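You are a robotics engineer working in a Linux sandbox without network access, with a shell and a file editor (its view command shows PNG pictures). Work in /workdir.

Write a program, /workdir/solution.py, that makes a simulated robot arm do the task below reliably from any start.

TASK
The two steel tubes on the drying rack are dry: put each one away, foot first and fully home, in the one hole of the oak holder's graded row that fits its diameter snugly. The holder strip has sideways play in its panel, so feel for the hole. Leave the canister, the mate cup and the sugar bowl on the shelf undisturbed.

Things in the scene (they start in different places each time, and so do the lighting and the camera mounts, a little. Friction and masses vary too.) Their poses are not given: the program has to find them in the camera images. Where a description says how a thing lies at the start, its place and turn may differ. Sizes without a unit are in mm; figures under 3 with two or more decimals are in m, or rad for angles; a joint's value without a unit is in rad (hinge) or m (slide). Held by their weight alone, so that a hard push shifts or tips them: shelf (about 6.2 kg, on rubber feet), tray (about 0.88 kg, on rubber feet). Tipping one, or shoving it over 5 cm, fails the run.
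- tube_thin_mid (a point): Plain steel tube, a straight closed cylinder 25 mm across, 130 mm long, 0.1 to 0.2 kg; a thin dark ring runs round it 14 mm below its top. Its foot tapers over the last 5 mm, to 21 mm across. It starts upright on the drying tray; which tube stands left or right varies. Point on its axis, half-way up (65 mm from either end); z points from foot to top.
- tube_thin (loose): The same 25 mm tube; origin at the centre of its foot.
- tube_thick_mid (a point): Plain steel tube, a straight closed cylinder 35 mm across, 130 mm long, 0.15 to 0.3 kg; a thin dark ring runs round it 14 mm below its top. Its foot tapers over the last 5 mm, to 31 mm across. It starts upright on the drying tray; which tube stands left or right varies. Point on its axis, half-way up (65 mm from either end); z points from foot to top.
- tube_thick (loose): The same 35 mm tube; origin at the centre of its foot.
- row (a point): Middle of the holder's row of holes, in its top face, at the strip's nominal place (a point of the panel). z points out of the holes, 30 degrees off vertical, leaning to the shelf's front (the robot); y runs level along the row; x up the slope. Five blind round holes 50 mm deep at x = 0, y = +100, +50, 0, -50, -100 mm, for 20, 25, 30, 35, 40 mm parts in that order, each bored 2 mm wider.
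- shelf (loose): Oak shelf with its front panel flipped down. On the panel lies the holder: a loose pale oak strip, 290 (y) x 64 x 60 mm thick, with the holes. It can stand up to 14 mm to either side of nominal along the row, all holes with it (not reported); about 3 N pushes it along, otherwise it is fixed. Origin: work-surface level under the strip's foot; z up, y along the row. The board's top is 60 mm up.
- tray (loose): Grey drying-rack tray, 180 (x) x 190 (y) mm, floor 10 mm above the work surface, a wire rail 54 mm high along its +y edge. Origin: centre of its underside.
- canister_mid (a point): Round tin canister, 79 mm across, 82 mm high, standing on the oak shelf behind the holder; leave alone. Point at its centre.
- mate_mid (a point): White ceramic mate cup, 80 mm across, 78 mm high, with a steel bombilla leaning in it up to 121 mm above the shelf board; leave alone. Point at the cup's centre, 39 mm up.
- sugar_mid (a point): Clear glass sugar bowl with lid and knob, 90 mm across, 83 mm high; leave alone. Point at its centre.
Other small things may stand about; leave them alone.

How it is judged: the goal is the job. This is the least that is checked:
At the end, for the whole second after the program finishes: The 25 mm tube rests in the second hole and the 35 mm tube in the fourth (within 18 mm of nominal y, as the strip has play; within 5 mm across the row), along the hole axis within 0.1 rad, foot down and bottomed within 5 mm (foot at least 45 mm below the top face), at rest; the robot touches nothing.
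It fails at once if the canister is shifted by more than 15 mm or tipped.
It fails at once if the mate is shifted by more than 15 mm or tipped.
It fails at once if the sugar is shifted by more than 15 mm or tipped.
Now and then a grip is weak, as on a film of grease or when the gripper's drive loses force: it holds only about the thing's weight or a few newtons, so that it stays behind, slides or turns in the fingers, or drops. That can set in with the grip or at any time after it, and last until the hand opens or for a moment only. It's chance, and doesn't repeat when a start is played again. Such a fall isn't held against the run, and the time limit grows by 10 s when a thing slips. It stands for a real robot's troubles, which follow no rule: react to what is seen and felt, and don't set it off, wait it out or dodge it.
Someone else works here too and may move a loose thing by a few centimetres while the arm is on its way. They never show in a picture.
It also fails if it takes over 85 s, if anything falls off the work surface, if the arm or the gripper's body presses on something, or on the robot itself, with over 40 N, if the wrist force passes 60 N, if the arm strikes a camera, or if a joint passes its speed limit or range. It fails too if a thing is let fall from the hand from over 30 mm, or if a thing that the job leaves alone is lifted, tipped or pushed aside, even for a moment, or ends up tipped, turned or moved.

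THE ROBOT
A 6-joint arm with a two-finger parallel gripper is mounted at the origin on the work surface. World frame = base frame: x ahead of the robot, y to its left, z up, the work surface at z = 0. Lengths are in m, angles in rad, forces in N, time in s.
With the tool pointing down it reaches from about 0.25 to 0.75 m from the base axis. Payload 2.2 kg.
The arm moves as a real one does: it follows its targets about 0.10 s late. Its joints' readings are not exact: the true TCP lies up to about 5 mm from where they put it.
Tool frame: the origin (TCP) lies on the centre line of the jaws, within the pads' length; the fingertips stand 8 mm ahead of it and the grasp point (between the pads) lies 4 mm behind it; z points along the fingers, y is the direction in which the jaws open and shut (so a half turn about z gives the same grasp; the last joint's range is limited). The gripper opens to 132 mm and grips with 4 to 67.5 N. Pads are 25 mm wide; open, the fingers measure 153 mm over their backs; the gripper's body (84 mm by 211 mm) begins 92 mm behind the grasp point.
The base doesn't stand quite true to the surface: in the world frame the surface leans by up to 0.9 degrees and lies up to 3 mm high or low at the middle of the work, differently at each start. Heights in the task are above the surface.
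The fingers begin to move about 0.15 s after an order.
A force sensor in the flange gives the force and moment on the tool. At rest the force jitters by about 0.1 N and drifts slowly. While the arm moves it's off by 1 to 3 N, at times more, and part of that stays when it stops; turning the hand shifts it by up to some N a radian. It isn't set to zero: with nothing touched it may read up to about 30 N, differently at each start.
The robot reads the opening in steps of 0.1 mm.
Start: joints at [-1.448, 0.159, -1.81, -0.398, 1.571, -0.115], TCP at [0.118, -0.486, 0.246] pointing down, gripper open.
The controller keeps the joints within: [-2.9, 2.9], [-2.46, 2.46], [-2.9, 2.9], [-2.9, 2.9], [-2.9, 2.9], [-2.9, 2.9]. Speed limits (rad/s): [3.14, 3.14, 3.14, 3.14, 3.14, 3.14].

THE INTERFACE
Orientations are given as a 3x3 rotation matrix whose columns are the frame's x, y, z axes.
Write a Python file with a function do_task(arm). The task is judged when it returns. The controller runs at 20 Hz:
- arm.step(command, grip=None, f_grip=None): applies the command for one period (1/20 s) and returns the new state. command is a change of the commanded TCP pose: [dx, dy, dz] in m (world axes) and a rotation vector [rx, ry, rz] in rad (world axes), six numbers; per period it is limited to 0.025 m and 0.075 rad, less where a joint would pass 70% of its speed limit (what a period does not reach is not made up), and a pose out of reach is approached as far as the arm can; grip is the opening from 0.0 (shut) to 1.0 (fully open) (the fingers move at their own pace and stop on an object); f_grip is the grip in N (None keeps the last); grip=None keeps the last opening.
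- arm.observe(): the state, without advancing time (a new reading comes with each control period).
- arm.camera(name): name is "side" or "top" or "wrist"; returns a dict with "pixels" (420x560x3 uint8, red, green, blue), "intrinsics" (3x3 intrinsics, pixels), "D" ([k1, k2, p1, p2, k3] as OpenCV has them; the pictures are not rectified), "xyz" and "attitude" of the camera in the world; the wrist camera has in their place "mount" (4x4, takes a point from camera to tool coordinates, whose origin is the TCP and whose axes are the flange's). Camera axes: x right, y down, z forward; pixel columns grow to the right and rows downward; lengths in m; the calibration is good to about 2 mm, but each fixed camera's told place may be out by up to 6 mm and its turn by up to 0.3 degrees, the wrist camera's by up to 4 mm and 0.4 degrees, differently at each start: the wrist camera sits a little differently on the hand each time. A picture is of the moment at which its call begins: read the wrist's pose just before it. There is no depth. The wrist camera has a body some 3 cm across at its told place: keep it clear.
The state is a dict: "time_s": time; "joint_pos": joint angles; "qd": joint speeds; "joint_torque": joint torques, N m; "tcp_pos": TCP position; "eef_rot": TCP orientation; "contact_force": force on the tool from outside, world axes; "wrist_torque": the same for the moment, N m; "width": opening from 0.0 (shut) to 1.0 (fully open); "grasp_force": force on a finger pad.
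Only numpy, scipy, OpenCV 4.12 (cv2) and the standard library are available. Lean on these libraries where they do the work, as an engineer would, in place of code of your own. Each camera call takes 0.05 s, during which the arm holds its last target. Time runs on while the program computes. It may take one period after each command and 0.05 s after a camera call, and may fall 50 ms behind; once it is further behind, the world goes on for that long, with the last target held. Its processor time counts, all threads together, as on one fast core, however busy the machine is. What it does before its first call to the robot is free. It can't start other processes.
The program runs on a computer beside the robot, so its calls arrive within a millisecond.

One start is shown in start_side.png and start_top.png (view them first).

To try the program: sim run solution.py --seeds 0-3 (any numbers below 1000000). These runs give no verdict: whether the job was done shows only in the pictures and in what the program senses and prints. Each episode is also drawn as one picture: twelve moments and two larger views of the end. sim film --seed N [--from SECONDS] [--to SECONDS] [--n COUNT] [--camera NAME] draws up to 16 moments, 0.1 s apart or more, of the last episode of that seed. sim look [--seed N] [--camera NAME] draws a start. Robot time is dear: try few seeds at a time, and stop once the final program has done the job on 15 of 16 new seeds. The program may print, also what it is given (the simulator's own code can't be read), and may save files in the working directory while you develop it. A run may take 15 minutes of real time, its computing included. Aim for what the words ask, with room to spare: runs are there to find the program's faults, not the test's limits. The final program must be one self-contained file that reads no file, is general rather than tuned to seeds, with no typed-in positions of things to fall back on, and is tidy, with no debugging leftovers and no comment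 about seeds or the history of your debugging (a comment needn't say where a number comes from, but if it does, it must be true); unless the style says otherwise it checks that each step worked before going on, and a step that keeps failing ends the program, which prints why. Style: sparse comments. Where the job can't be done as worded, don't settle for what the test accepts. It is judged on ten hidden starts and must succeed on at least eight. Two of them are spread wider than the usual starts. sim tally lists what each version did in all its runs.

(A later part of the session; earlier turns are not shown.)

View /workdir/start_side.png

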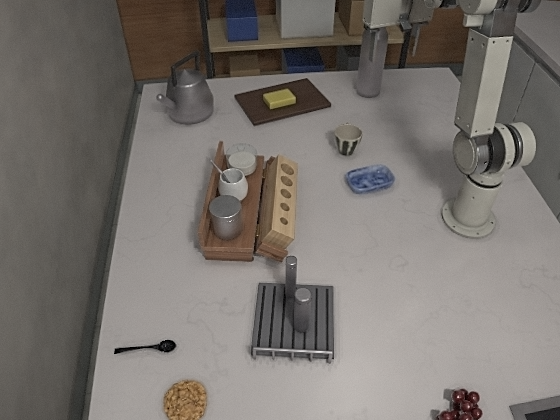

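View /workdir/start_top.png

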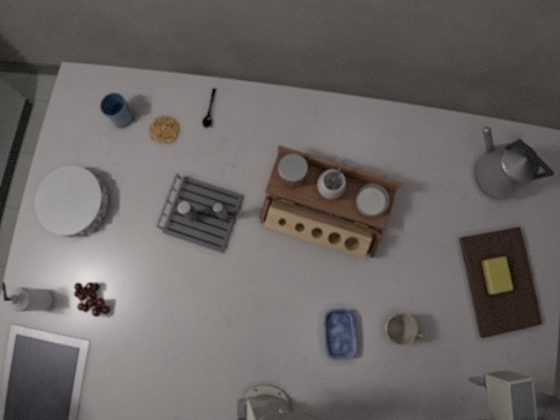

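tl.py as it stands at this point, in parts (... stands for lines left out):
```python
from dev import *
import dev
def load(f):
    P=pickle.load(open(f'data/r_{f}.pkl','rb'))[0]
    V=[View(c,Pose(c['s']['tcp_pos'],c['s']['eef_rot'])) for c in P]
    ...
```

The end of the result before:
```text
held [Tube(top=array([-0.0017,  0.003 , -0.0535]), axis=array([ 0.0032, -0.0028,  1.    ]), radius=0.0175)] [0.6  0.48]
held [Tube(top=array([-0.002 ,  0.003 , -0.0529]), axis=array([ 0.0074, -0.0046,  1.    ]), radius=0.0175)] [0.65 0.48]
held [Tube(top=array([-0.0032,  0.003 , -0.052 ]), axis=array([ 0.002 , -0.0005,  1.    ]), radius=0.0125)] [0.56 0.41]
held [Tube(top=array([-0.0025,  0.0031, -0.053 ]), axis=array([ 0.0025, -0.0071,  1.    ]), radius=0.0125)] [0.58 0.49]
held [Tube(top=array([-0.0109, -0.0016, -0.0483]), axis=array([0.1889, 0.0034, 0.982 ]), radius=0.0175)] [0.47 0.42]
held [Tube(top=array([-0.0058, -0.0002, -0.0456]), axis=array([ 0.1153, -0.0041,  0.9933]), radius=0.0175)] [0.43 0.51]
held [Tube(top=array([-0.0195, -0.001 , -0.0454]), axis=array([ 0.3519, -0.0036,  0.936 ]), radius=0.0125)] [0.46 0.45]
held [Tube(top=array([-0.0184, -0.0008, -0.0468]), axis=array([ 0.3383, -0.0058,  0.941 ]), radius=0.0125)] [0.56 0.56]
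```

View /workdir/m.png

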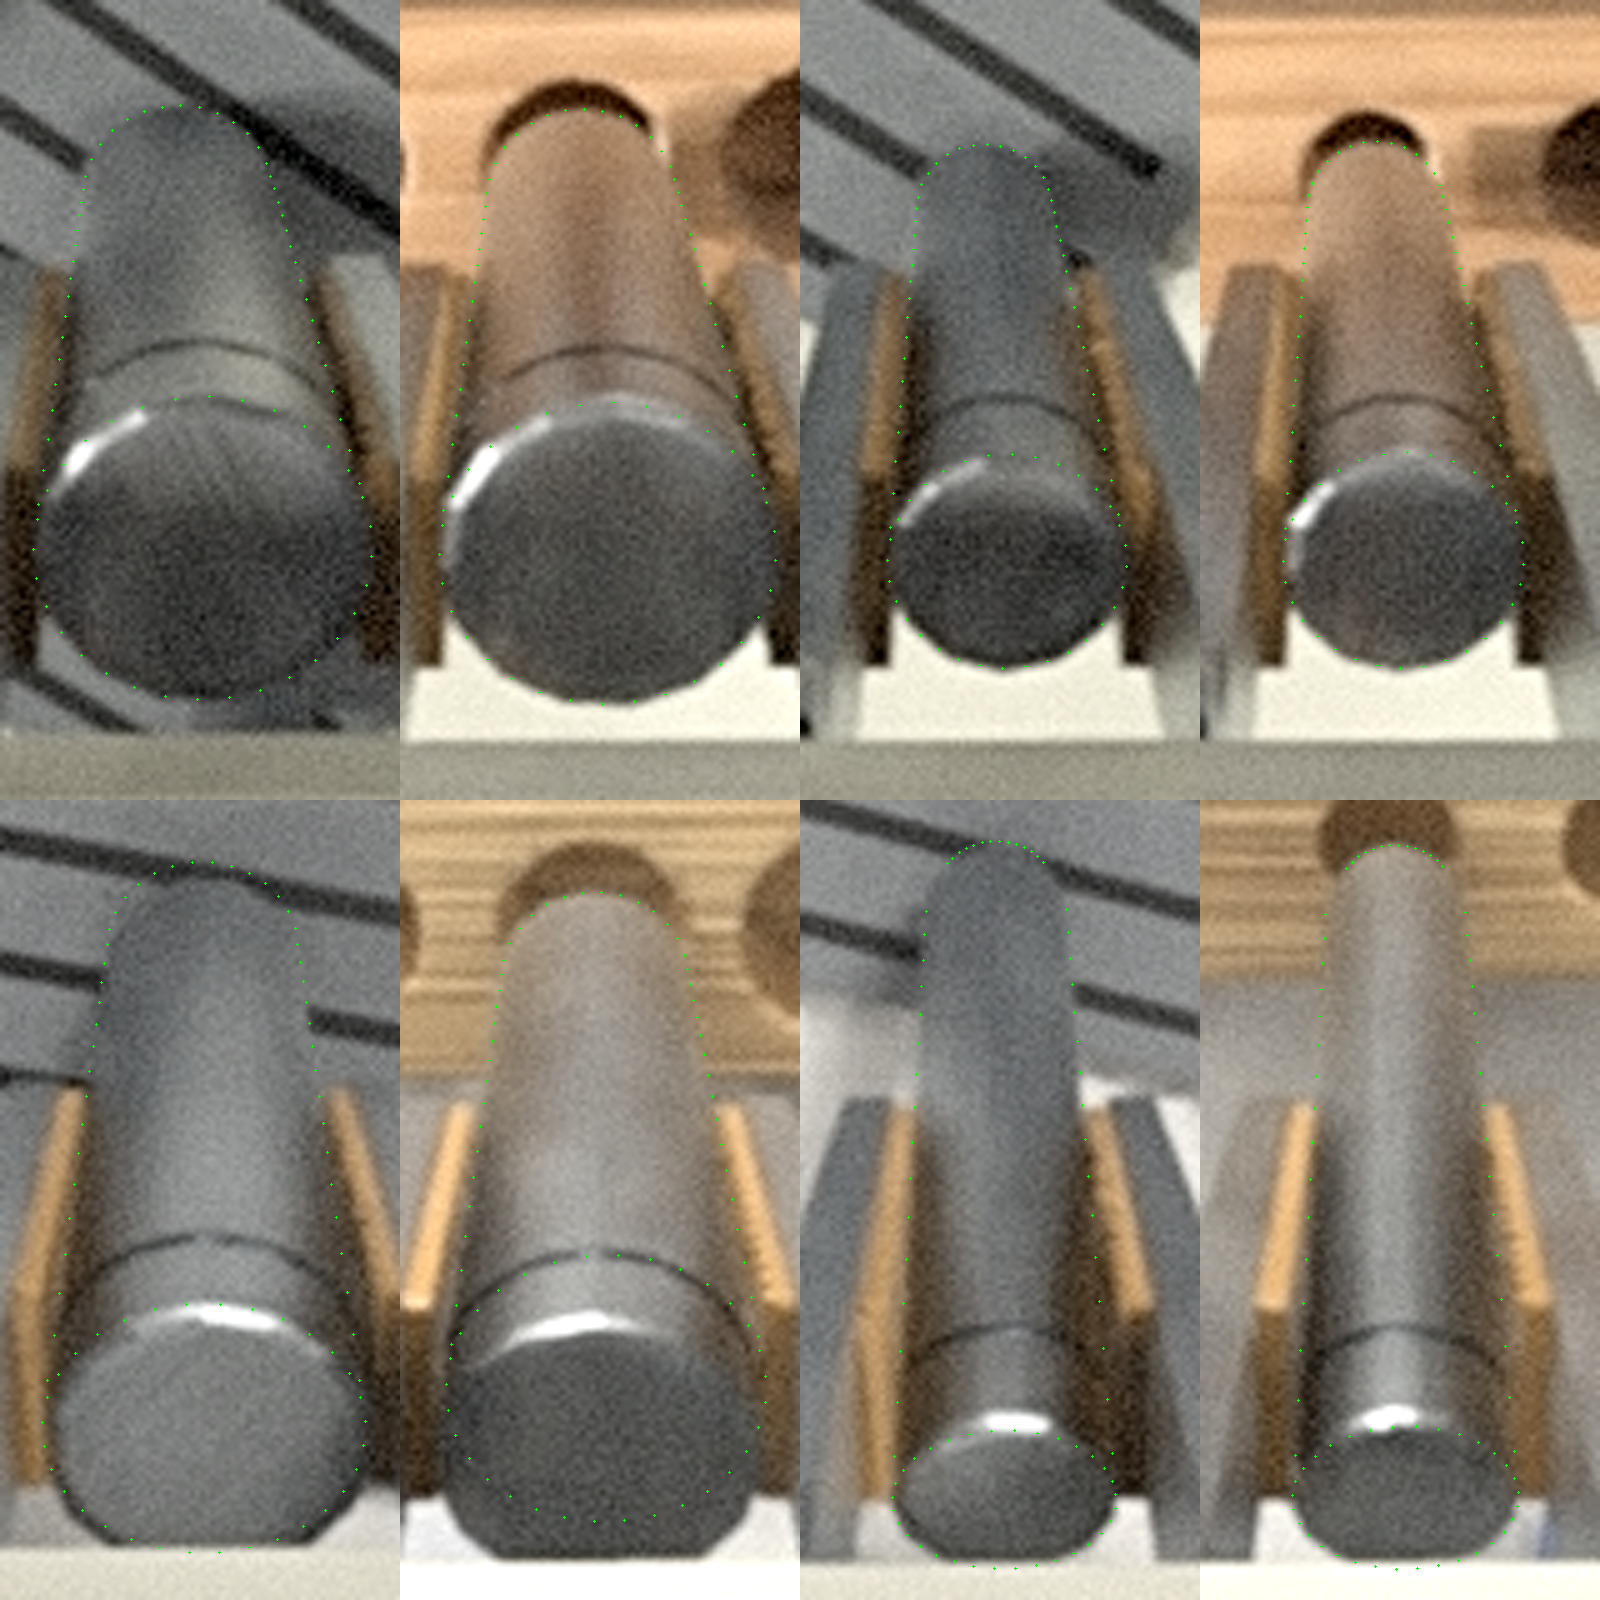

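```bash
cd /workdir; python3 - <<'E'
s=open('vis.py').read()
def between(a,b,new):
    global s
    i=s.index(a); j=s.index(b,i) if b else len(s)
    s=s[:i]+new+s[j:]
def rep(a,b):
    global s
    assert a in s,a
    s=s.replace(a,b)
rep('''    def moved(self, pose):
        return Tube(''','''    @property
    def upright(self):
        return abs(self.axis[2]) > 0.98

    def moved(self, pose):
        return Tube(''')
between('# An outline is','def rectangle','''@dataclass
class Outline:
    points: np.ndarray
    tangents: np.ndarray
    line_count: int = 0  # so many leading points lie on a thin dark line, the rest on edges

    def __add__(self, other):
        return Outline(np.vstack([self.points, other.points]), np.vstack([self.tangents, other.tangents]),
                       self.line_count)

    def moved(self, pose):
        return Outline(pose(self.points), self.tangents @ pose.R.T, self.line_count)

    def copies(self, shifts):
        return Outline(self.points + shifts[..., None, :], self.tangents, self.line_count)


def segment(a, b, n):
    return Outline(a + (np.arange(n)[:, None] + 0.5) / n * (b - a), np.tile(unit(b - a), (n, 1)))


def arc(centre, u, v, radius, n, half_angle=np.pi):
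    t = ((np.arange(n)[:, None] + 0.5) * 2 / n - 1) * half_angle
    return Outline(centre + radius * (np.cos(t) * u + np.sin(t) * v), np.cos(t) * v - np.sin(t) * u)


''')
between('def strip_outline','# ------------------------------------------------------------------ vision','''def strip_outline():
    c = rectangle(*STRIP_HALF)
    parts = [segment(c[i - 1], c[i], n) for i, n in enumerate((22, 8, 22, 8))]
    parts += [hole_rim(i) for i in range(len(HOLE_Y))]
    return sum(parts[1:], parts[0])


def tube_outline(tube, eye, head_only=False):
    """The dark ring and the edges of a tube as seen from the point eye."""
    r = tube.radius
    along = (eye - tube.top) @ tube.axis
    off_axis = eye - tube.at(along)
    distance = np.linalg.norm(off_axis)
    u = unit(off_axis)
    v = np.cross(tube.axis, u)
    graze = np.arccos(min(r / distance, 0.9))
    rim = arc(tube.at(0.001), u, v, r, 28, np.pi if along < 0 else graze)
    if distance < 1.5 * r:
        return rim
    ring = arc(tube.at(RING_DEPTH), u, v, r, 16, 0.65 * graze)
    outline = Outline(ring.points, ring.tangents, len(ring.points)) + rim
    if head_only:
        return outline
    shoulder = TUBE_LENGTH - 0.005
    for side in (-1, 1):
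        out = r * (np.cos(graze) * u + side * np.sin(graze) * v)
        outline += segment(tube.at(0.003) + out, tube.at(shoulder) + out, 16)
    if distance - r < 0.4 * (shoulder - along):  # the taper is hidden behind the shoulder
        return outline + arc(tube.at(shoulder), u, v, r, 16, graze)
    return outline + arc(tube.foot, u, v, r - 0.002, 16, np.pi if along > TUBE_LENGTH else 0.7 * graze)


''')
rep('''        norm = xx''','''        self.grey = cv2.transform(self.image, mean)
        norm = xx''')
between('    def project_outline','def level_grid','''    def project_outline(self, outline):
        uv = self.project(outline.points)
        tangent = unit(self.project(outline.points + 1e-4 * outline.tangents) - uv)
        return uv, tangent[..., ::-1] * (1, -1)

    def line_strength(self, uv, normal):
        beside = np.minimum(sample(self.grey, uv + 2 * normal), sample(self.grey, uv - 2 * normal))
        dip = np.maximum(beside - sample(self.grey, uv), 0)
        return dip / (dip + 2)

    def support(self, outline):
        """How well the picture bears out the outline: about 0 by chance, 1 at best."""
        uv, n = self.project_outline(outline)
        field = sample(self.edge_field, uv)
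        nx, ny = n[..., 0], n[..., 1]
        score = field[..., 0] * (nx * nx - ny * ny) + field[..., 1] * 2 * nx * ny
        if k := outline.line_count:
            score[..., :k] = self.line_strength(uv[..., :k, :], n[..., :k, :])
        return np.mean(score * self.sees(uv), axis=-1)

    def nearest_edges(self, outline, reach):
        """Edge pixels within reach of the outline, with their normals and weights."""
        uv, n = self.project_outline(outline)
        offsets = np.linspace(-reach, reach, 33)
        probes = uv[:, None] + offsets[:, None] * n[:, None]
        gx, gy = sample(self.gx, probes), sample(self.gy, probes)
        nx, ny = n[:, 0, None, None], n[:, 1, None, None]
        across = np.sqrt(np.mean((gx * nx + gy * ny) ** 2, axis=-1))
        along = np.sqrt(np.mean((gx * ny - gy * nx) ** 2, axis=-1))
        strength, valid = across ** 2 / (across ** 2 + 3.0 ** 2), across > 1.5 * along
        if k := outline.line_count:
            strength[:k], valid[:k] = self.line_strength(probes[:k], n[:k, None]), True
        strength = gaussian_filter1d(strength, 0.4 / (offsets[1] - offsets[0]))
        valid[:, [0, -1]] = False
        strength *= valid & (strength == maximum_filter(strength, (1, 3)))
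        best = np.arange(len(uv)), np.argmax(strength * np.exp(-0.7 * (offsets / reach) ** 2), axis=1)
        return probes[best], n, strength[best] * self.sees(uv)


def fit_outline(views, outline_of, sigma, reaches):
    """Robust edge fit of the parameters x of outline_of(x, view), with the prior x ~ N(0, sigma)."""
    sigma = np.asarray(sigma)
    x = np.zeros(len(sigma))
    for reach in reaches:
        A, b = [np.diag(1 / sigma)], [-x / sigma]
        for view in views:
            outline = outline_of(x, view)
            edges, normal, weight = view.nearest_edges(outline, reach)
            uv = view.project(outline.points)
            error = np.sum((edges - uv) * normal, axis=1)
            nudged = np.array([outline_of(x + h, view).points for h in 1e-8 * np.eye(len(x))])
            J = np.sum((view.project(nudged) - uv) * normal, axis=-1).T / 1e-8
            w = np.sqrt(weight / (1 + (error / (0.3 * reach)) ** 2))
            A.append(J * w[:, None])
            b.append(error * w)
        x += np.linalg.lstsq(np.vstack(A), np.concatenate(b), rcond=None)[0]
    return x


''')
rep("import maximum_filter","import gaussian_filter1d, maximum_filter")
rep("hole_rim(i)[0]","hole_rim(i).points")
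between('    def outline_of(x, _):',"    print('strip',",'''    sigma = [0.01, 0.01, 0.01, 0.006, 0.006, 0.05]
    x = fit_outline([view], lambda x, _: model.moved(pose_of(x)), sigma, (8, 6, 4, 3, 2, 2, 2))
    support = view.support(model.moved(pose_of(x)))
''')
rep("    print('strip match',round(score,2)) #DBG\n","")
rep("print('strip',pose_of(x).p,x,round(support,2))","print('strip',pose_of(x).p,round(support,2))")
rep("level_grid(guess.p, 0.25, 0.0025)","level_grid(guess.p, 0.26, 0.0025)")
between('def tube_support',None,'''def tube_support(view, tube):
    return view.support(tube_outline(tube, view.pose.p))


def fit_tube(views, guess, sigma, frame=np.eye(3)):
    """Refine a tube; sigma bounds its shift along and its turn about the frame's axes."""
    def tube_of(x):
        return tube_about(guess.mid + frame @ x[:3], turn(frame @ x[3:]) @ guess.axis, guess.radius)

    return tube_of(fit_outline(views, lambda x, view: tube_outline(tube_of(x), view.pose.p), sigma, (5, 4, 3, 2, 2)))


def flank_scores(view, mids, axis, radius):
    side = radius * unit(np.cross(axis, view.pose.p - mids))
    along = np.linspace(-0.05, 0.05, 4)[:, None] * axis
    points = np.concatenate([(mids + s * side)[..., None, :] + along for s in (-1, 1)], axis=-2)
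    return view.support(Outline(points, axis))


def standing_scores(view, mids, radius):
    rims = arc(TUBE_LENGTH / 2 * EZ, EX, EY, radius, 20).copies(mids)
    return 0.7 * view.support(rims) + 0.3 * flank_scores(view, mids, EZ, radius)


def lying_scores(view, mids, axis, radius):
    a, b = (arc(s * TUBE_LENGTH / 2 * axis, EZ, np.cross(axis, EZ), radius, 3, 1.2) for s in (-1, 1))
    return 0.35 * view.support((a + b).copies(mids)) + 0.65 * flank_scores(view, mids, axis, radius)


def peak(scores):
    return np.unravel_index(np.argmax(scores), scores.shape)


def find_standing(view, guess, half, other=None, side_view=None):
    """The likeliest standing tube within half of the guess, apart from the tube other."""
    mids = level_grid(guess.mid, half, 0.002)
    scores = standing_scores(view, mids, guess.radius)
    if side_view:
        # The fixed cameras agree with the wrist camera only to about a centimetre.
        coarse = maximum_filter(standing_scores(side_view, level_grid(guess.mid, half, 0.003), guess.radius), 7)
        scores += 0.7 * cv2.resize(coarse, scores.shape)
    if other:
        scores[np.linalg.norm(mids - other.mid, axis=-1) < 0.02] = 0
    if side_view: print('standing',mids[peak(scores)],round(scores.max(),2),'2nd',np.round(np.where(np.linalg.norm(mids-mids[peak(scores)],axis=-1)>.02,scores,0).max(),2)) #DBG
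    rough = tube_about(mids[peak(scores)], -EZ, guess.radius)
    return fit_tube([view], rough, [0.01, 0.01, 0.002, 0.005, 0.005, 0.005])


def fit_lying(views, guess):
    """Refine a fallen tube, telling its top from its foot by the ring."""
    fits = [fit_tube(views, tube_about(guess.mid, s * guess.axis, guess.radius), [0.01, 0.01, 0.005, 0.1, 0.1, 0.2])
            for s in (1, -1)]
    print('  ends',[round(float(np.mean([tube_support(v,f) for v in views])),2) for f in fits]) #DBG
    return max(fits, key=lambda fit: sum(tube_support(view, fit) for view in views))


def find_lying(view, guess):
    mids = level_grid(guess.mid, 0.04, 0.002)
    axes = [turn((heading(guess.axis) + yaw) * EZ) @ EX for yaw in np.radians(np.arange(-15, 16, 2.5))]
    k, *cell = peak(np.array([lying_scores(view, mids, axis, guess.radius) for axis in axes]))
    return fit_lying([view], tube_about(mids[tuple(cell)], axes[k], guess.radius))


def new_tubes(views, earlier_views, radius, count):
    """Guesses, best first, at tubes that show in the fixed cameras where there was none before."""
    ground = level_grid(np.array([0.45, 0, TRAY_FLOOR / 2]), 0.72, 0.004)[:, 80:-80]
    in_reach = np.abs(np.linalg.norm(ground, axis=-1) - 0.52) < 0.33
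    axes = [-EZ] + [turn(yaw * EZ) @ EX for yaw in np.radians(np.arange(0, 180, 7.5))]
    mids = [ground + TUBE_LENGTH / 2 * EZ, ground + radius * EZ]
    total = np.zeros((len(axes),) + in_reach.shape, np.float32)
    for pair in zip(views, earlier_views):
        change = pair[0].grey - pair[1].grey
        change = cv2.blur(np.abs(change - cv2.blur(change, (41, 41))), (7, 7))
        changed = [sample(change, pair[0].project(m)) * in_reach for m in mids]
        cells = [c > np.quantile(c, 0.97) for c in changed]
        scores = np.zeros_like(total)
        now, before = (standing_scores(v, mids[0][cells[0]], radius) for v in pair)
        scores[0][cells[0]] = now - 0.7 * np.maximum(before, 0)
        for k, axis in enumerate(axes[1:], 1):
            now, before = (lying_scores(v, mids[1][cells[1]], axis, radius) for v in pair)
            scores[k][cells[1]] = now - 0.7 * np.maximum(before, 0)
        total += maximum_filter(scores, (1, 5, 5)) + 0.2 * scores
    for _ in range(count):
        k, row, col = peak(total)
        print('guess',k,ground[row,col],total.max()) #DBG
        yield tube_about(mids[min(k, 1)][row, col], axes[k], radius)
        total[:, np.linalg.norm(ground - ground[row, col], axis=-1) < 0.04] = 0


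def find_slide(view, tube, slides):
    """Which of the slides along its axis best fits the tube's upper end, and the support for it."""
    scores = view.support(tube_outline(tube, view.pose.p, head_only=True).copies(np.outer(slides, tube.axis)))
    print('slide',round(slides[scores.argmax()],4),round(scores.max(),2)) #DBG
    return slides[scores.argmax()], scores.max()


def find_held(view, expected):
    """The tube in the hand, in tool coordinates; it may have slid or turned between the pads."""
    eye = view.hand.inverse()(view.pose.p)
    expected = Tube(expected.top * (1, 0, 1), unit(expected.axis * (1, 0, 1)), expected.radius)
    slides = np.arange(-0.03, 0.056, 0.0015)
    best = (-np.inf, expected)
    for angle in np.radians(np.arange(-60, 61, 1.5)):
        tube = expected.moved(Pose(PAD_CENTRE - turn(angle * EY) @ PAD_CENTRE, turn(angle * EY)))
        scores = view.support(tube_outline(tube, eye).copies(np.outer(slides, tube.axis)).moved(view.hand))
        if scores.max() > best[0]:
            best = (scores.max(), Tube(tube.at(slides[scores.argmax()]), tube.axis, tube.radius))
    sigma = [0.002, 0.002, 0.002, 0.005, 0.03, 0.005]
    fits = [fit_tube([view], tube.moved(view.hand), sigma, view.hand.R) for tube in (expected, best[1])]
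    support = [tube_support(view, fit) for fit in fits]
    choice = int(support[1] > support[0] + 0.06)
    t=fits[choice].moved(view.hand.inverse()); print('held',t.top,t.foot,np.round(support,2)) #DBG
    if support[choice] < 0.25:
        raise Failure("the tube cannot be made out in the hand")
    return fits[choice].moved(view.hand.inverse())
''')
rep('''@dataclass
class Outline''','''def tube_about(mid, axis, radius):
    return Tube(mid - axis * TUBE_LENGTH / 2, axis, radius)


def displacement(a, b):
    return max(np.linalg.norm(a.top - b.top), np.linalg.norm(a.foot - b.foot))


@dataclass
class Outline''')
rep("TUBE_RADIUS =","RING_DEPTH = 0.014\nTUBE_RADIUS =")
between("FULL_OPENING =","\n\nclass Failure",'''FULL_OPENING = 0.132
FINGERTIP = 0.008
PAD_CENTRE = np.array([0, 0, -0.008])

GRIP_FORCE = 40.0
GRIP_DEPTH = 0.046  # of the TCP below the tube's top
GRASP_ROOM = 0.024
RELEASE_ROOM = 0.020
VIEW_RISE = 0.085
HOVER_GAP = 0.020
ENTRY_GAP = 0.004
ENTRY_DEPTH = 0.011
CARRY_HEIGHT = 0.175
TRAVEL_HEIGHT = 0.21
SEARCH_OFFSETS = 0.0035 * np.array([(0, 0), (0, 1), (0, -1), (1, 0), (-1, 0), (0, 2), (0, -2)])
ATTEMPTS = 4
''')
open('vis.py','w').write(s)

s=open('mot.py').read()
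rep("np.linspace(0.008, -0.096, 8)","np.linspace(FINGERTIP, -0.096, 8)")
between('''    tube = held.moved(hand)
    lowest''','def path','''    return hand.shifted(max(0, CARRY_HEIGHT + np.linalg.norm(held.foot) - hand.p[2]) * EZ)


''')
between("    def move(self","    def open_to",'''    def settle(self):
        self.wait(0.25)
        for _ in range(8):
            if np.linalg.norm(self.hand.p - self.target.p) < 0.0006:
                break
            self.wait(DT)

    def move(self, goal, speed=0.5, settle=True):
        probe = list(path(self.target, goal, np.linspace(0, 1, 13)))
        joints = [joint_angles(pose) for pose in probe]
        if any(q is None or np.abs(q).max() > 2.88 for q in joints):
            raise Failure("the way leads out of the arm's range")
        sweep = 12 * np.abs(np.diff(joints, axis=0)).max()
        angle = 12 * max(np.linalg.norm(rotvec(b.R @ a.R.T)) for a, b in zip(probe, probe[1:]))
        distance = np.linalg.norm(goal.p - self.target.p)
        seconds = max(np.pi / 2 * max(distance / min(speed, 0.48), angle / 1.35, sweep / 1.9),
                      np.sqrt(2 * distance / speed), 0.15)
        phases = np.linspace(0, np.pi, int(seconds / DT) + 2)[1:]
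        felt = [self.force @ self.hand.R]
        for pose in path(self.target, goal, (1 - np.cos(phases)) / 2):
            self.step(pose)
            felt.append(self.force @ self.hand.R)
            if np.linalg.norm(felt[-1] - felt[-8:][0]) > 18:
                self.step(self.hand)
                self.wait(0.2)
                raise Failure("the hand met an obstacle")
        if settle:
            self.settle()

''')
between("    def push(",'# -------------------------------------------------------------------- task','''    def push(self, direction, distance, speed, zero=None, limit=7.0):
        """Advance by distance, giving way to sideways forces; return whether something stopped the hand."""
        zero = self.force if zero is None else zero
        start = self.target.p
        pressed = arrived = 0
        for _ in range(int(2 * distance / speed / DT) + 20):
            force = self.force - zero
            against = -force @ direction
            left = distance - (self.target.p - start) @ direction
            self.log.append((self.state['time_s'],left,against,*(force@self.target.R)[:2],self.state['grasp_force'])) #DBG
            pressed = pressed + 1 if against > 0.75 * limit else 0
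            arrived = arrived + 1 if left < 1e-5 and not pressed else 0
            if arrived >= 2:
                return False
            if pressed >= 6:
                break
            advance = min(left, speed * DT, 2e-5 * (limit - against) if against > limit / 2 else np.inf)
            sideways = force + against * direction
            give = unit(sideways) * np.clip(4e-5 * (np.linalg.norm(sideways) - 2), 0, 3e-4)
            self.step(self.target.shifted(advance * direction + give))
        return True
    log=[] #DBG


''')
between("class Job:","def do_task",'''class Job:
    def __init__(self, arm):
        self.robot = Robot(arm)
        self.parked = self.robot.hand
        self.first_views = [self.robot.look("top"), self.robot.look("side")]
        self.tray = find_tray(self.first_views[0])
        self.strip = find_strip(self.first_views[0])
        self.tubes = {}
        self.picked_with = None

    def clearance(self, points, name):
        """Distance from the points to the rail, the holder, the shelf's load and the other tube."""
        shelf = Pose(self.strip.p * (1, 1, 0), turn(heading(self.strip.R[:, 0]) * EZ))
        boxes = [(self.tray, (-0.09, 0.088, 0), (0.09, 0.098, 0.046)),
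                 (self.strip, (-0.032, -0.145, -0.07), (0.032, 0.145, 0)),
                 (self.strip, (-0.042, -0.18, -0.08), (0.045, 0.18, -0.045)),
                 (shelf, (0.065, -0.18, 0), (0.2, 0.18, 0.145)),
                 (shelf, (0.07, -0.07, 0), (0.2, 0.07, 0.185))]
        return min([box_distance(points, *box) for box in boxes] + [tube_distance(points, self.other(name))])

    def other(self, name):
        return next((tube for key, tube in self.tubes.items() if key != name), None)

    def crowding_cost(self, points, name):
        room = self.clearance(points, name)
        return np.inf if room < 0.003 else 4 * max(0, 1 - room / 0.02) ** 2

    def plan_insertion(self, name, held):
        """Cost and spin about the hole's axis of the best way to insert a tube held so."""
        points = hand_points(2 * held.radius + RELEASE_ROOM)
        best = (np.inf, 0.0)
        for spin in sorted(np.radians(np.arange(-165, 166, 15)), key=abs):
            if 0.8 * abs(spin) >= best[0]:
                break
            hover, home = (insertion_pose(self.strip, name, held, spin, gap) for gap in (HOVER_GAP, -HOLE_DEPTH))
            cost = 0.8 * abs(spin) + posture_cost(home, hover, raised(hover, held))
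            if cost < best[0]:
                best = min(best, (cost + self.crowding_cost(home(points), name), spin))
        return best

    def plan_grasp(self, name):
        """The grasp that suits both the tube's place and its hole; the hand may lean from the tube's axis."""
        tube = self.tubes[name]
        points = hand_points(2 * tube.radius + GRASP_ROOM)
        if tube.upright:
            depths, leans, spins = [GRIP_DEPTH], (0, 10, 20, 30), np.arange(-180, 180, 15)
            x = unit(np.cross(tube.axis, np.cross(tube.top, tube.axis)))
        else:
            depths, leans, spins = [GRIP_DEPTH, 0.02], (45, 60, 75, 90, -45, -60, -75), (0, -15, 15)
            x = unit(np.cross(tube.axis, np.cross(EZ, tube.axis)))
        coaxial = np.column_stack([x, np.cross(tube.axis, x), tube.axis])
        neutral = turn(heading(tube.top) * EZ) @ DOWN
        best = (np.inf, None)
        for depth, lean in product(depths, np.radians(leans)):
            axis = turn(lean * EY) @ EZ
            held = Tube(-depth * axis, axis, tube.radius)
            base_cost = abs(lean) + 40 * (GRIP_DEPTH - depth)
            if base_cost >= best[0]:
                continue
            insertion_cost, hole_spin = self.plan_insertion(name, held)
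            arrival = raised(insertion_pose(self.strip, name, held, hole_spin, HOVER_GAP), held)
            for spin in np.radians(spins) + np.pi * (lean < 0):
                hand = Pose(tube.at(depth), coaxial @ turn(spin * EZ) @ turn(-lean * EY))
                cost = (base_cost + insertion_cost + 0.4 * np.linalg.norm(rotvec(hand.R @ neutral.T))
                        + 3 * abs(hand.R[2, 1]))
                if cost >= best[0]:
                    continue
                swept = np.vstack([hand(points) + rise * EZ for rise in np.linspace(0, VIEW_RISE, 5)])
                cost += self.crowding_cost(swept, name)
                cost += posture_cost(hand, *path(raised(hand, held), arrival, np.linspace(0, 0.9, 8)))
                if cost < best[0]:
                    best = (cost, hand)
                    dbg=(cost,depth,lean,spin,hole_spin) #DBG
        if best[1] is None:
            raise Failure("it cannot be grasped where it is")
        print('plan',np.round(dbg,2),self.robot.state['time_s']) #DBG
        return best[1]

    def travel(self, goal):
        """Take the empty hand to goal, passing above the things on the table."""
        robot = self.robot
        near = np.linalg.norm((goal.p - robot.target.p)[:2]) < 0.03
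        if not near or np.linalg.norm(rotvec(goal.R @ robot.target.R.T)) > 0.6:
            for pose in (robot.target, goal):
                if pose.p[2] < TRAVEL_HEIGHT - 0.01:
                    robot.move(pose.shifted((TRAVEL_HEIGHT - pose.p[2]) * EZ), settle=False)
        robot.move(goal)

    def look_down_at(self, point):
        R = turn(heading(point) * EZ)
        self.travel(Pose(R @ (np.clip(np.hypot(*point[:2]) - 0.02, 0.3, 0.7), 0, 0.23), R @ DOWN))
        return self.robot.look()

    def survey(self):
        view, side_view = self.look_down_at(self.tray.p), self.robot.look("side")
        for name, radius in TUBE_RADIUS.items():
            guess = Tube(self.tray.p + TUBE_LENGTH * EZ, -EZ, radius)
            self.tubes[name] = find_standing(view, guess, 0.132, self.other(name), side_view)

    def confirm(self, name, view, guess):
        """Measure the tube near the guess and note its place; False if it is not there."""
        tube = find_standing(view, guess, 0.06, self.other(name)) if guess.upright else find_lying(view, guess)
        print('tube',tube.top,tube.axis,round(tube_support(view,tube),2)) #DBG
        found = tube_support(view, tube) > 0.33
        if found:
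            self.tubes[name] = tube
        return found

    def search(self, name):
        """Find a tube that has fallen or gone from its place."""
        robot = self.robot
        robot.open_to(FULL_OPENING)
        aside = turn((heading(self.parked.p) + 0.35) * EZ)
        self.travel(Pose(aside @ (0.38, 0, 0.28), aside @ DOWN))
        views = [robot.look("top"), robot.look("side")]
        with suppress(Failure):
            self.tray = find_tray(views[0])
        for guess in new_tubes(views, self.first_views, TUBE_RADIUS[name], 3):
            if self.confirm(name, self.look_down_at(guess.mid), guess):
                return
        if not self.confirm(name, self.look_down_at(self.tubes[name].mid), self.tubes[name]):
            raise Lost("it cannot be found")

    def calibrate(self, name):
        """Find the wrist camera's sideways mounting error by turning the hand above a standing tube."""
        robot = self.robot
        seen = []
        for yaw in (1.1, 0.0):
            tube = self.tubes[name]
            robot.move(Pose(tube.at(GRIP_DEPTH) + VIEW_RISE * EZ, turn((heading(tube.top) + yaw) * EZ) @ DOWN))
            view = robot.look()
            if not self.confirm(name, view, tube):
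                raise Lost("it is not where it was")
            seen.append((view, self.tubes[name].top))
        height = np.mean([top[2] for _, top in seen])
        (Ra, a), (Rb, b) = [(view.hand.R, top + (top - view.pose.p) * (height - top[2]) / (top - view.pose.p)[2])
                            for view, top in seen]
        shift = np.r_[np.linalg.solve((Ra - Rb)[:2, :2], (b - a)[:2]), 0]
        print('shift',shift) #DBG
        if np.linalg.norm(shift) > 0.012:
            raise Failure("it moved while it was measured")
        robot.mount_shift = shift

    def aim(self, name):
        """Measure the tube from just above its grasp and return that grasp."""
        robot = self.robot
        overhead = None if self.tubes[name].upright else robot.look()
        for _ in range(3):
            before, grasp = self.tubes[name], self.plan_grasp(name)
            self.travel(grasp.shifted(VIEW_RISE * EZ))
            view = robot.look()
            if not self.confirm(name, view, before):
                raise Lost("it is not where it was")
            if overhead:
                stereo = fit_lying([overhead, view], self.tubes[name])
                print('stereo',stereo.top,stereo.axis,round(tube_support(view,stereo),2)) #DBG
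                if tube_support(view, stereo) > tube_support(view, self.tubes[name]) - 0.1:
                    self.tubes[name] = stereo
            tube = self.tubes[name]
            if displacement(tube, before) < 0.012:
                R = np.eye(3) if tube.upright else swing(before.axis, tube.axis)
                return Pose(tube.at((grasp.p - before.top) @ before.axis), R @ grasp.R)
        raise Failure("it does not keep still")

    def pick(self, name):
        robot = self.robot
        robot.open_to(0.1)
        if self.tubes[name].upright and not robot.mount_shift.any():
            self.calibrate(name)
        grasp = self.aim(name)
        tube = self.tubes[name]
        robot.open_to(2 * tube.radius + GRASP_ROOM)
        robot.move(grasp.shifted((VIEW_RISE - 0.015) * EZ), settle=False)
        if tube.upright:
            robot.move(grasp, speed=0.13)
        else:
            robot.move(grasp.shifted(0.014 * EZ), speed=0.1)
            if robot.push(-EZ, 0.015, 0.008):
                robot.move(robot.target.shifted(0.002 * EZ))
        robot.step(robot.target, grip=0.0, f_grip=GRIP_FORCE)
        robot.wait_for_fingers()
        print('closed',round(robot.opening,4),round(robot.state['grasp_force'],1),robot.state['time_s']) #DBG
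        if abs(robot.opening - 2 * tube.radius) > 0.004:
            raise Failure("the fingers did not close on it")
        if robot.state["grasp_force"] < GRIP_FORCE / 2:
            raise Failure("the grip is weak")
        self.picked_with = robot.target
        robot.held = tube.moved(robot.hand.inverse())
        robot.move(robot.target.shifted(0.018 * EZ), speed=0.1)
        lifted = find_held(robot.look(), robot.held)
        if (lifted.moved(robot.hand).mid - tube.mid)[2] < 0.008:
            robot.held = lifted
            raise Failure("it stayed behind")

    def put_back(self, name):
        """Set the held tube down as it was picked up."""
        robot, tube = self.robot, self.tubes[name]
        if np.linalg.norm(robot.target.p - self.picked_with.p) > 0.03:
            robot.move(raised(robot.target, robot.held), speed=0.2, settle=False)
            robot.move(raised(self.picked_with, robot.held), speed=0.3)
            with suppress(Failure):
                robot.held = find_held(robot.look(), robot.held)
            R = swing(robot.target.R @ robot.held.axis, tube.axis) @ robot.target.R
            robot.move(Pose(tube.foot + 0.012 * EZ - R @ robot.held.foot, R), speed=0.15)
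        robot.push(-EZ, max(0, (robot.held.moved(robot.hand).foot - tube.foot)[2]) + 0.006, 0.008)

    def let_go(self, name):
        robot = self.robot
        if robot.held:
            self.put_back(name)
        robot.open_to(max(robot.opening, 2 * TUBE_RADIUS[name] + RELEASE_ROOM))
        robot.wait_for_fingers()

    def line_up(self, name):
        """Bring the foot in front of its hole, measuring tube and holder in the same picture."""
        robot = self.robot
        for _ in range(4):
            view = robot.look()
            self.strip = measure_strip(view, self.strip)
            held = find_held(view, robot.held)
            if displacement(held, robot.held) > 0.008:
                robot.held = held
            cost, spin = self.plan_insertion(name, robot.held)
            if np.isinf(cost):
                raise Failure("it cannot be inserted the way it is held")
            hover = insertion_pose(self.strip, name, held, spin, HOVER_GAP)
            if displacement(held.moved(hover), held.moved(robot.hand)) < 0.006:
                robot.held = held
                robot.move(insertion_pose(self.strip, name, held, spin, ENTRY_GAP), speed=0.06)
                return
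            robot.move(hover, speed=0.15)
        raise Failure("it does not stay in line with its hole")

    def depth(self, point):
        return -self.strip.inverse()(point)[2]

    def feel_for_hole(self, zero):
        """Try the measured place, then places round it; True once the foot is in the hole."""
        robot = self.robot
        start, inward = robot.target, -self.strip.R[:, 2]
        for offset in SEARCH_OFFSETS:
            if offset.any():
                robot.move(start.shifted(self.strip.R[:, :2] @ offset), speed=0.1, settle=False)
            blocked = robot.push(inward, ENTRY_GAP + ENTRY_DEPTH, 0.008, zero)
            print('entry',blocked,round(self.depth(robot.hand(robot.held.foot)),4),(robot.target.p-start.p)@self.strip.R) #DBG
            slide, _ = find_slide(robot.look(), robot.held.moved(robot.hand), np.arange(-0.02, 0.05, 0.0005))
            if not blocked and slide > -0.004:
                robot.held = Tube(robot.held.at(slide if slide > 0.004 else 0.0), robot.held.axis, robot.held.radius)
                return True
            robot.move(robot.target.shifted(((start.p - robot.target.p) @ inward) * inward), speed=0.1, settle=False)
            if slide <= -0.004:
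                break
        robot.move(start.shifted((ENTRY_GAP - HOVER_GAP) * inward), speed=0.1)
        return False

    def insert(self, name):
        """Carry the tube to its hole, slide it in and let go; return whether its bottom was felt."""
        robot = self.robot
        hover = insertion_pose(self.strip, name, robot.held, self.plan_insertion(name, robot.held)[1], HOVER_GAP)
        robot.move(raised(robot.target, robot.held), speed=0.25, settle=False)
        robot.move(raised(hover, robot.held), speed=0.35)
        for _ in range(2):
            self.line_up(name)
            zero = robot.force
            if self.feel_for_hole(zero):
                break
        else:
            raise Failure("it does not enter its hole")
        inward = -self.strip.R[:, 2]
        robot.push(inward, max(0, HOLE_DEPTH - 0.007 - self.depth(robot.hand(robot.held.foot))), 0.02, zero, 10)
        stopped = robot.push(inward, HOLE_DEPTH + 0.009 - self.depth(robot.hand(robot.held.foot)), 0.006, zero, 10)
        depth = self.depth(robot.hand(robot.held.foot))
        print('depth',stopped,round(depth,4),robot.state['time_s']) #DBG
        robot.open_to(2 * TUBE_RADIUS[name] + RELEASE_ROOM)
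        robot.wait_for_fingers()
        return stopped and depth > HOLE_DEPTH - 0.004

    def seen_in_hole(self, name):
        """Back away along the hole's axis and look; return the tube's depth in the hole, or None."""
        robot = self.robot
        robot.move(robot.target.shifted(max(0, 0.11 + self.depth(robot.target.p)) * self.strip.R[:, 2]), speed=0.2)
        view = robot.look()
        with suppress(Failure):
            self.strip = measure_strip(view, self.strip)
        outward = self.strip.R[:, 2]
        home = Tube(hole_centre(self.strip, name) + (TUBE_LENGTH - HOLE_DEPTH) * outward, -outward, TUBE_RADIUS[name])
        leans = [self.strip.R @ (x, y, 0) for x in (-0.004, -0.002, 0) for y in np.linspace(-0.003, 0.003, 5)]
        slides = np.arange(-0.04, 0.006, 0.001)
        slide, support = max((find_slide(view, Tube(home.top + lean, home.axis, home.radius), slides)
                              for lean in leans), key=lambda result: result[1])
        print('in hole',round(slide,4),round(support,2)) #DBG
        if support < 0.35:
            return None
        self.tubes[name] = home
        return HOLE_DEPTH + slide

    def press_home(self, name, depth):
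        """Push on the tube's top with the shut fingers and check by touch that it is home."""
        robot = self.robot
        axis = turn(STRIP_TILT / 2 * EY) @ EZ
        ahead = Tube((FINGERTIP + 0.003) * axis, axis, TUBE_RADIUS[name])
        start = insertion_pose(self.strip, name, ahead, self.plan_insertion(name, ahead)[1], 0.012 - depth)
        outward = self.strip.R[:, 2]
        self.travel(start.shifted(0.015 * outward))
        robot.open_to(0)
        robot.wait_for_fingers()
        robot.move(start, speed=0.05)
        stopped = robot.push(-outward, HOLE_DEPTH - depth + 0.022, 0.008)
        depth = self.depth(robot.hand(ahead.foot))
        print('pressed',stopped,depth) #DBG
        robot.move(robot.target.shifted(0.03 * outward), speed=0.15)
        if not stopped or depth < HOLE_DEPTH - 0.006:
            raise Failure("it does not go fully home")

    def at_holder(self, name):
        local = self.strip.inverse()(self.robot.hand.p) - HOLE_Y[TUBE_HOLE[name]] * EY
        return np.hypot(*local[:2]) < 0.03

    def put_away(self, name):
        trouble = None
        for _ in range(ATTEMPTS):
            try:
                depth, bottomed = None, False
                if trouble:
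                    self.let_go(name)
                    depth = self.seen_in_hole(name) if self.at_holder(name) else None
                if depth is None:
                    if isinstance(trouble, Lost):
                        self.search(name)
                    self.pick(name)
                    bottomed = self.insert(name)
                    depth = self.seen_in_hole(name)
                if depth is None:
                    raise Lost("it is not in its hole")
                if not bottomed or depth < HOLE_DEPTH - 0.012:
                    self.press_home(name, depth)
                print(f"The {name} tube is home.")
                return
            except Failure as failure:
                print(f"Trouble with the {name} tube at {self.robot.state['time_s']:.1f} s: {failure}.")
                trouble = failure
        self.let_go(name)
        raise Failure(f"the {name} tube was not put away in {ATTEMPTS} attempts ({trouble})")

    def run(self):
        self.survey()
        for name in TUBE_RADIUS:
            self.put_away(name)


''')
rep('raise Failure("the tube slipped out of the fingers")','raise Lost("it slipped out of the fingers")')
open('mot.py','w').write(s)
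s=open('vis.py').read()
rep("from dataclasses import dataclass","from contextlib import suppress\nfrom dataclasses import dataclass\nfrom itertools import product")
rep('''did not work."""
''','''did not work."""


class Lost(Failure):
    """A tube's place is no longer known."""
''')
rep("    print('slide',round(slides[scores.argmax()],4),round(scores.max(),2)) #DBG\n","")
open('vis.py','w').write(s)
E
sed -i "s/^            if not blocked and slide > -0.004:/            print('slide',round(slide,4),round(_,2)) #DBG\n&/" mot.py
sh build.sh; sed -i 's/o\[0\])/o.points)/' tl.py; sed -i 's/def load(f):/def load(f,sh=0):/; s/\[.eef_rot.\]))/["eef_rot"]),np.array(sh))/' tl.py
cat > t2.py <<'E'
from tl import *
I=[]
for f,ls,sh in (('04683',(0,0),(.0036,-.0034,0)),('07300',(10,20),(.0012,.0011,0))):
  V=load(f,sh)
  for ids,r,l in (((8,9,10),.0175,ls[0]),((15,16,17),.0125,ls[1])):
    for i in ids:
      a=turn(np.radians(l)*EY)@EZ;t0=time.time()
      t=find_held(V[i],Tube(-.05*a,a,r)).moved(V[i].hand)
      a=turn(.3*EY)@a;find_held(V[i],Tube(-.07*a,a,r))
print(time.time()-t0)
E
python3 t2.py && sim run dev.py --seeds 2-4
```

```text
held [ 0.0018 -0.0004 -0.053 ] [ 0.0022 -0.0007  0.077 ] [0.58 0.56]
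held [ 0.0043 -0.     -0.0554] [-0.014   0.0002  0.0733] [0.18 0.5 ]
held [ 0.0019 -0.0005 -0.0533] [ 0.002  -0.0008  0.0767] [0.7 0.7]
held [-0.0029 -0.     -0.0479] [ 0.0014 -0.0006  0.082 ] [0.24 0.54]
held [ 0.0018 -0.0005 -0.0532] [ 0.0026 -0.0009  0.0768] [0.66 0.61]
held [-0.0032 -0.0001 -0.0476] [ 0.002  -0.0007  0.0823] [0.3  0.53]
held [ 0.0006 -0.0004 -0.0523] [ 0.0007 -0.0005  0.0777] [0.56 0.56]
held [-0.0024 -0.0005 -0.0461] [-0.0006 -0.0004  0.0839] [0.16 0.53]
held [ 0.0006 -0.0004 -0.0524] [ 0.0006 -0.0009  0.0776] [0.67 0.67]
held [-0.002  -0.0003 -0.0464] [-0.0008 -0.0007  0.0836] [0.17 0.62]
held [ 0.0007 -0.0004 -0.0525] [ 0.0014 -0.0011  0.0775] [0.6 0.6]
held [ 0.0011 -0.0003 -0.0529] [-0.0045 -0.0002  0.077 ] [0.21 0.52]
held [-0.0082 -0.0001 -0.0536] [ 0.0122 -0.      0.0748] [0.49 0.55]
held [-0.0097 -0.0002 -0.0505] [ 0.0117 -0.0001  0.0778] [0.1  0.57]
held [-0.0098  0.     -0.0511] [0.0128 0.0004 0.0769] [0.56 0.56]
held [-0.0102  0.0001 -0.0505] [0.0124 0.0004 0.0776] [0.19 0.56]
held [-0.0097  0.     -0.0514] [0.0123 0.     0.0768] [0.54 0.56]
held [-0.0099  0.     -0.0511] [0.0122 0.     0.077 ] [0.24 0.55]
held [-0.0164  0.0002 -0.0481] [0.0277 0.     0.0742] [0.46 0.5 ]
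held [-0.0169  0.0002 -0.0471] [ 0.0267 -0.      0.0754] [0.22 0.49]
held [-0.0167  0.0001 -0.0479] [ 0.027  -0.0004  0.0745] [0.57 0.57]
held [-0.0172  0.0001 -0.047 ] [ 0.0269 -0.0004  0.0753] [0.24 0.59]
held [-0.0165  0.0002 -0.048 ] [ 0.027  -0.0003  0.0745] [0.6 0.6]
held [-0.0174  0.0002 -0.0467] [ 0.0268 -0.0003  0.0756] [0.27 0.61]
0.21138978004455566
seed 2: ran (51.96 s, 1.11 s of it while the program computed)
  peaks (forces smoothed over 0.04 s; joint_speed as a share of its limit): {'wrist_N': 18.22, 'joint_speed': 0.5}
  printed:
    tray 0.7146371603012085
    standing [0.588 0.314 0.075] 0.91 2nd 0.69
    standing [0.576 0.226 0.075] 0.83 2nd 0.68
    tube [0.5902 0.314  0.1386] [-0.0001  0.0019 -1.    ] 0.47
    tube [0.5855 0.3133 0.137 ] [ 0.0017 -0.0004 -1.    ] 0.55
    shift [ 0.0036 -0.0024  0.    ]
    plan [0.25 0.05 0.17 0.   0.  ] 8.425
    tube [0.5863 0.3169 0.1367] [ 0.0026 -0.0015 -1.    ] 0.55
    closed 0.0342 39.9 11.925
    held [-0.0074  0.0001 -0.0472] [0.019  0.0006 0.0801] [0.63 0.6 ]
    strip [ 0.5188 -0.0928  0.0798] 0.74
    held [-0.0078 -0.     -0.0467] [0.0194 0.0003 0.0804] [0.71 0.71]
    strip [ 0.5188 -0.0919  0.0793] 0.81
    held [-0.0074 -0.     -0.0471] [0.0199 0.0003 0.08  ] [0.69 0.68]
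    entry False 0.0103 [-0.    -0.    -0.015]
    slide 0.001 0.67
    depth True 0.0532 26.8833
    strip [ 0.5189 -0.0919  0.0792] 0.82
    in hole -0.004 0.78
    The thick tube is home.
    plan [0.27 0.05 0.17 0.   0.  ] 29.0833
    tube [0.5747 0.2277 0.1405] [ 0.0004  0.0001 -1.    ] 0.34
    closed 0.0241 39.8 34.5333
    held [-0.0064 -0.0001 -0.0448] [0.0203 0.0004 0.0824] [0.67 0.67]
    strip [ 0.5191 -0.0929  0.0811] 0.72
    held [-0.0041  0.0001 -0.0405] [ 0.0108 -0.0001  0.0887] [0.44 0.67]
    strip [ 0.5189 -0.0922  0.0805] 0.7
    held [-0.0033  0.     -0.0417] [0.01   0.0001 0.0876] [0.39 0.64]
    entry False 0.0102 [-0.     0.    -0.015]
    slide 0.001 0.65
    depth True 0.0536 48.475
    strip [ 0.519  -0.0922  0.0805] 0.68
    in hole -0.005 0.73
    The thin tube is home.
    data/r_83147.pkl
seed 3: ran (50.19 s, 1.14 s of it while the program computed)
  peaks (forces smoothed over 0.04 s; joint_speed as a share of its limit): {'wrist_N': 18.13, 'joint_speed': 0.5}
  printed:
    tray 0.7059988379478455
    standing [0.63  0.128 0.075] 0.93 2nd 0.61
    standing [0.58  0.238 0.075] 1.05 2nd 0.6
    tube [0.6296 0.1273 0.1376] [-0.0008 -0.0003 -1.    ] 0.46
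    tube [0.6268 0.1256 0.1393] [ 0.0024 -0.0012 -1.    ] 0.56
    shift [ 0.0005 -0.0035  0.    ]
    plan [0.3  0.05 0.17 0.   0.  ] 7.8333
    tube [0.627  0.1296 0.1397] [ 0.0017 -0.0005 -1.    ] 0.6
    closed 0.0342 39.9 11.2833
    held [-0.0083 -0.0016 -0.0448] [ 0.0154 -0.001   0.083 ] [0.59 0.59]
    strip [ 0.4732 -0.1193  0.0805] 0.7
    held [-0.0079 -0.0011 -0.0457] [ 0.0155 -0.0009  0.0822] [0.65 0.64]
    strip [ 0.4735 -0.1184  0.0794] 0.72
    held [-0.008  -0.0015 -0.0451] [ 0.016  -0.0014  0.0826] [0.67 0.5 ]
    entry False 0.0101 [-0.    -0.    -0.015]
    slide 0.0 0.68
    depth True 0.0511 24.8917
    strip [ 0.4735 -0.1187  0.0797] 0.74
    in hole -0.005 0.69
    The thick tube is home.
    plan [ 0.6   0.05  0.35 -0.52  0.  ] 26.7417
    tube [0.5797 0.2413 0.1409] [ 0.0043 -0.0012 -1.    ] 0.51
    closed 0.0242 39.6 32.9417
    held [-0.0156 -0.0014 -0.0423] [ 0.0296 -0.001   0.0796] [0.57 0.57]
    strip [ 0.4744 -0.1189  0.0797] 0.62
    held [-0.0153 -0.0014 -0.0426] [ 0.0297 -0.001   0.0794] [0.59 0.59]
    strip [ 0.4748 -0.1187  0.079 ] 0.58
    held [-0.0158 -0.0014 -0.0421] [ 0.0296 -0.0009  0.0797] [0.63 0.63]
    entry False 0.0101 [ 0.    -0.    -0.015]
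    slide 0.0 0.48
    depth True 0.0494 46.7917
    strip [ 0.4749 -0.1188  0.0791] 0.59
    in hole -0.004 0.81
    The thin tube is home.
    data/r_33192.pkl
seed 4: ran (48.77 s, 1.07 s of it while the program computed)
  peaks (forces smoothed over 0.04 s; joint_speed as a share of its limit): {'wrist_N': 12.88, 'joint_speed': 0.45}
  printed:
    tray 0.7483299970626831
    standing [0.604 0.234 0.075] 0.99 2nd 0.66
    standing [0.582 0.17  0.075] 1.06 2nd 0.57
    tube [0.605  0.2364 0.1397] [ 0.0011  0.0025 -1.    ] 0.53
    tube [0.6031 0.2332 0.1397] [-0.0019  0.0002 -1.    ] 0.45
    shift [-0.0004 -0.0035  0.    ]
    plan [0.04 0.05 0.   0.   0.  ] 8.1417
    tube [0.6011 0.2365 0.1392] [-0.0027 -0.0008 -1.    ] 0.5
    closed 0.0341 39.9 11.4917
    held [ 0.0004 -0.0007 -0.0467] [ 0.0015 -0.0003  0.0833] [0.41 0.4 ]
    strip [ 0.5739 -0.1214  0.082 ] 0.67
    held [-0.0003 -0.0004 -0.0448] [ 0.0013 -0.0004  0.0851] [0.49 0.49]
    strip [ 0.5746 -0.1205  0.0812] 0.77
    held [-0.     -0.0006 -0.0457] [ 0.0023 -0.0006  0.0843] [0.51 0.55]
    entry False 0.0102 [ 0.    -0.    -0.015]
    slide 0.0005 0.5
    depth True 0.0485 24.8417
    strip [ 0.5745 -0.1206  0.0813] 0.78
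    in hole -0.003 0.75
    The thick tube is home.
    plan [0.01 0.05 0.   0.   0.  ] 26.9917
    tube [0.5785 0.172  0.1395] [-0.0024 -0.0014 -1.    ] 0.44
    closed 0.0241 39.9 32.1417
    held [ 0.0008 -0.0017 -0.0453] [-0.0013 -0.0013  0.0847] [0.51 0.44]
    strip [ 0.575  -0.1216  0.083 ] 0.53
    held [ 0.0002 -0.0008 -0.045 ] [-0.0019 -0.0014  0.085 ] [0.56 0.44]
    strip [ 0.5754 -0.1209  0.0829] 0.61
    held [ 0.0004 -0.0016 -0.0451] [-0.0013 -0.0016  0.0849] [0.57 0.39]
    entry False 0.0102 [ 0.     0.    -0.015]
    slide 0.0005 0.58
    depth True 0.0511 45.3
    strip [ 0.5755 -0.121   0.0827] 0.59
    in hole -0.004 0.67
    The thin tube is home.
    data/r_22648.pkl
seed 2 drawn, picture: /workdir/pics/film_8_2.png
seed 3 drawn, picture: /workdir/pics/film_8_3.png
seed 4 drawn, picture: /workdir/pics/film_8_4.png
3 run
```

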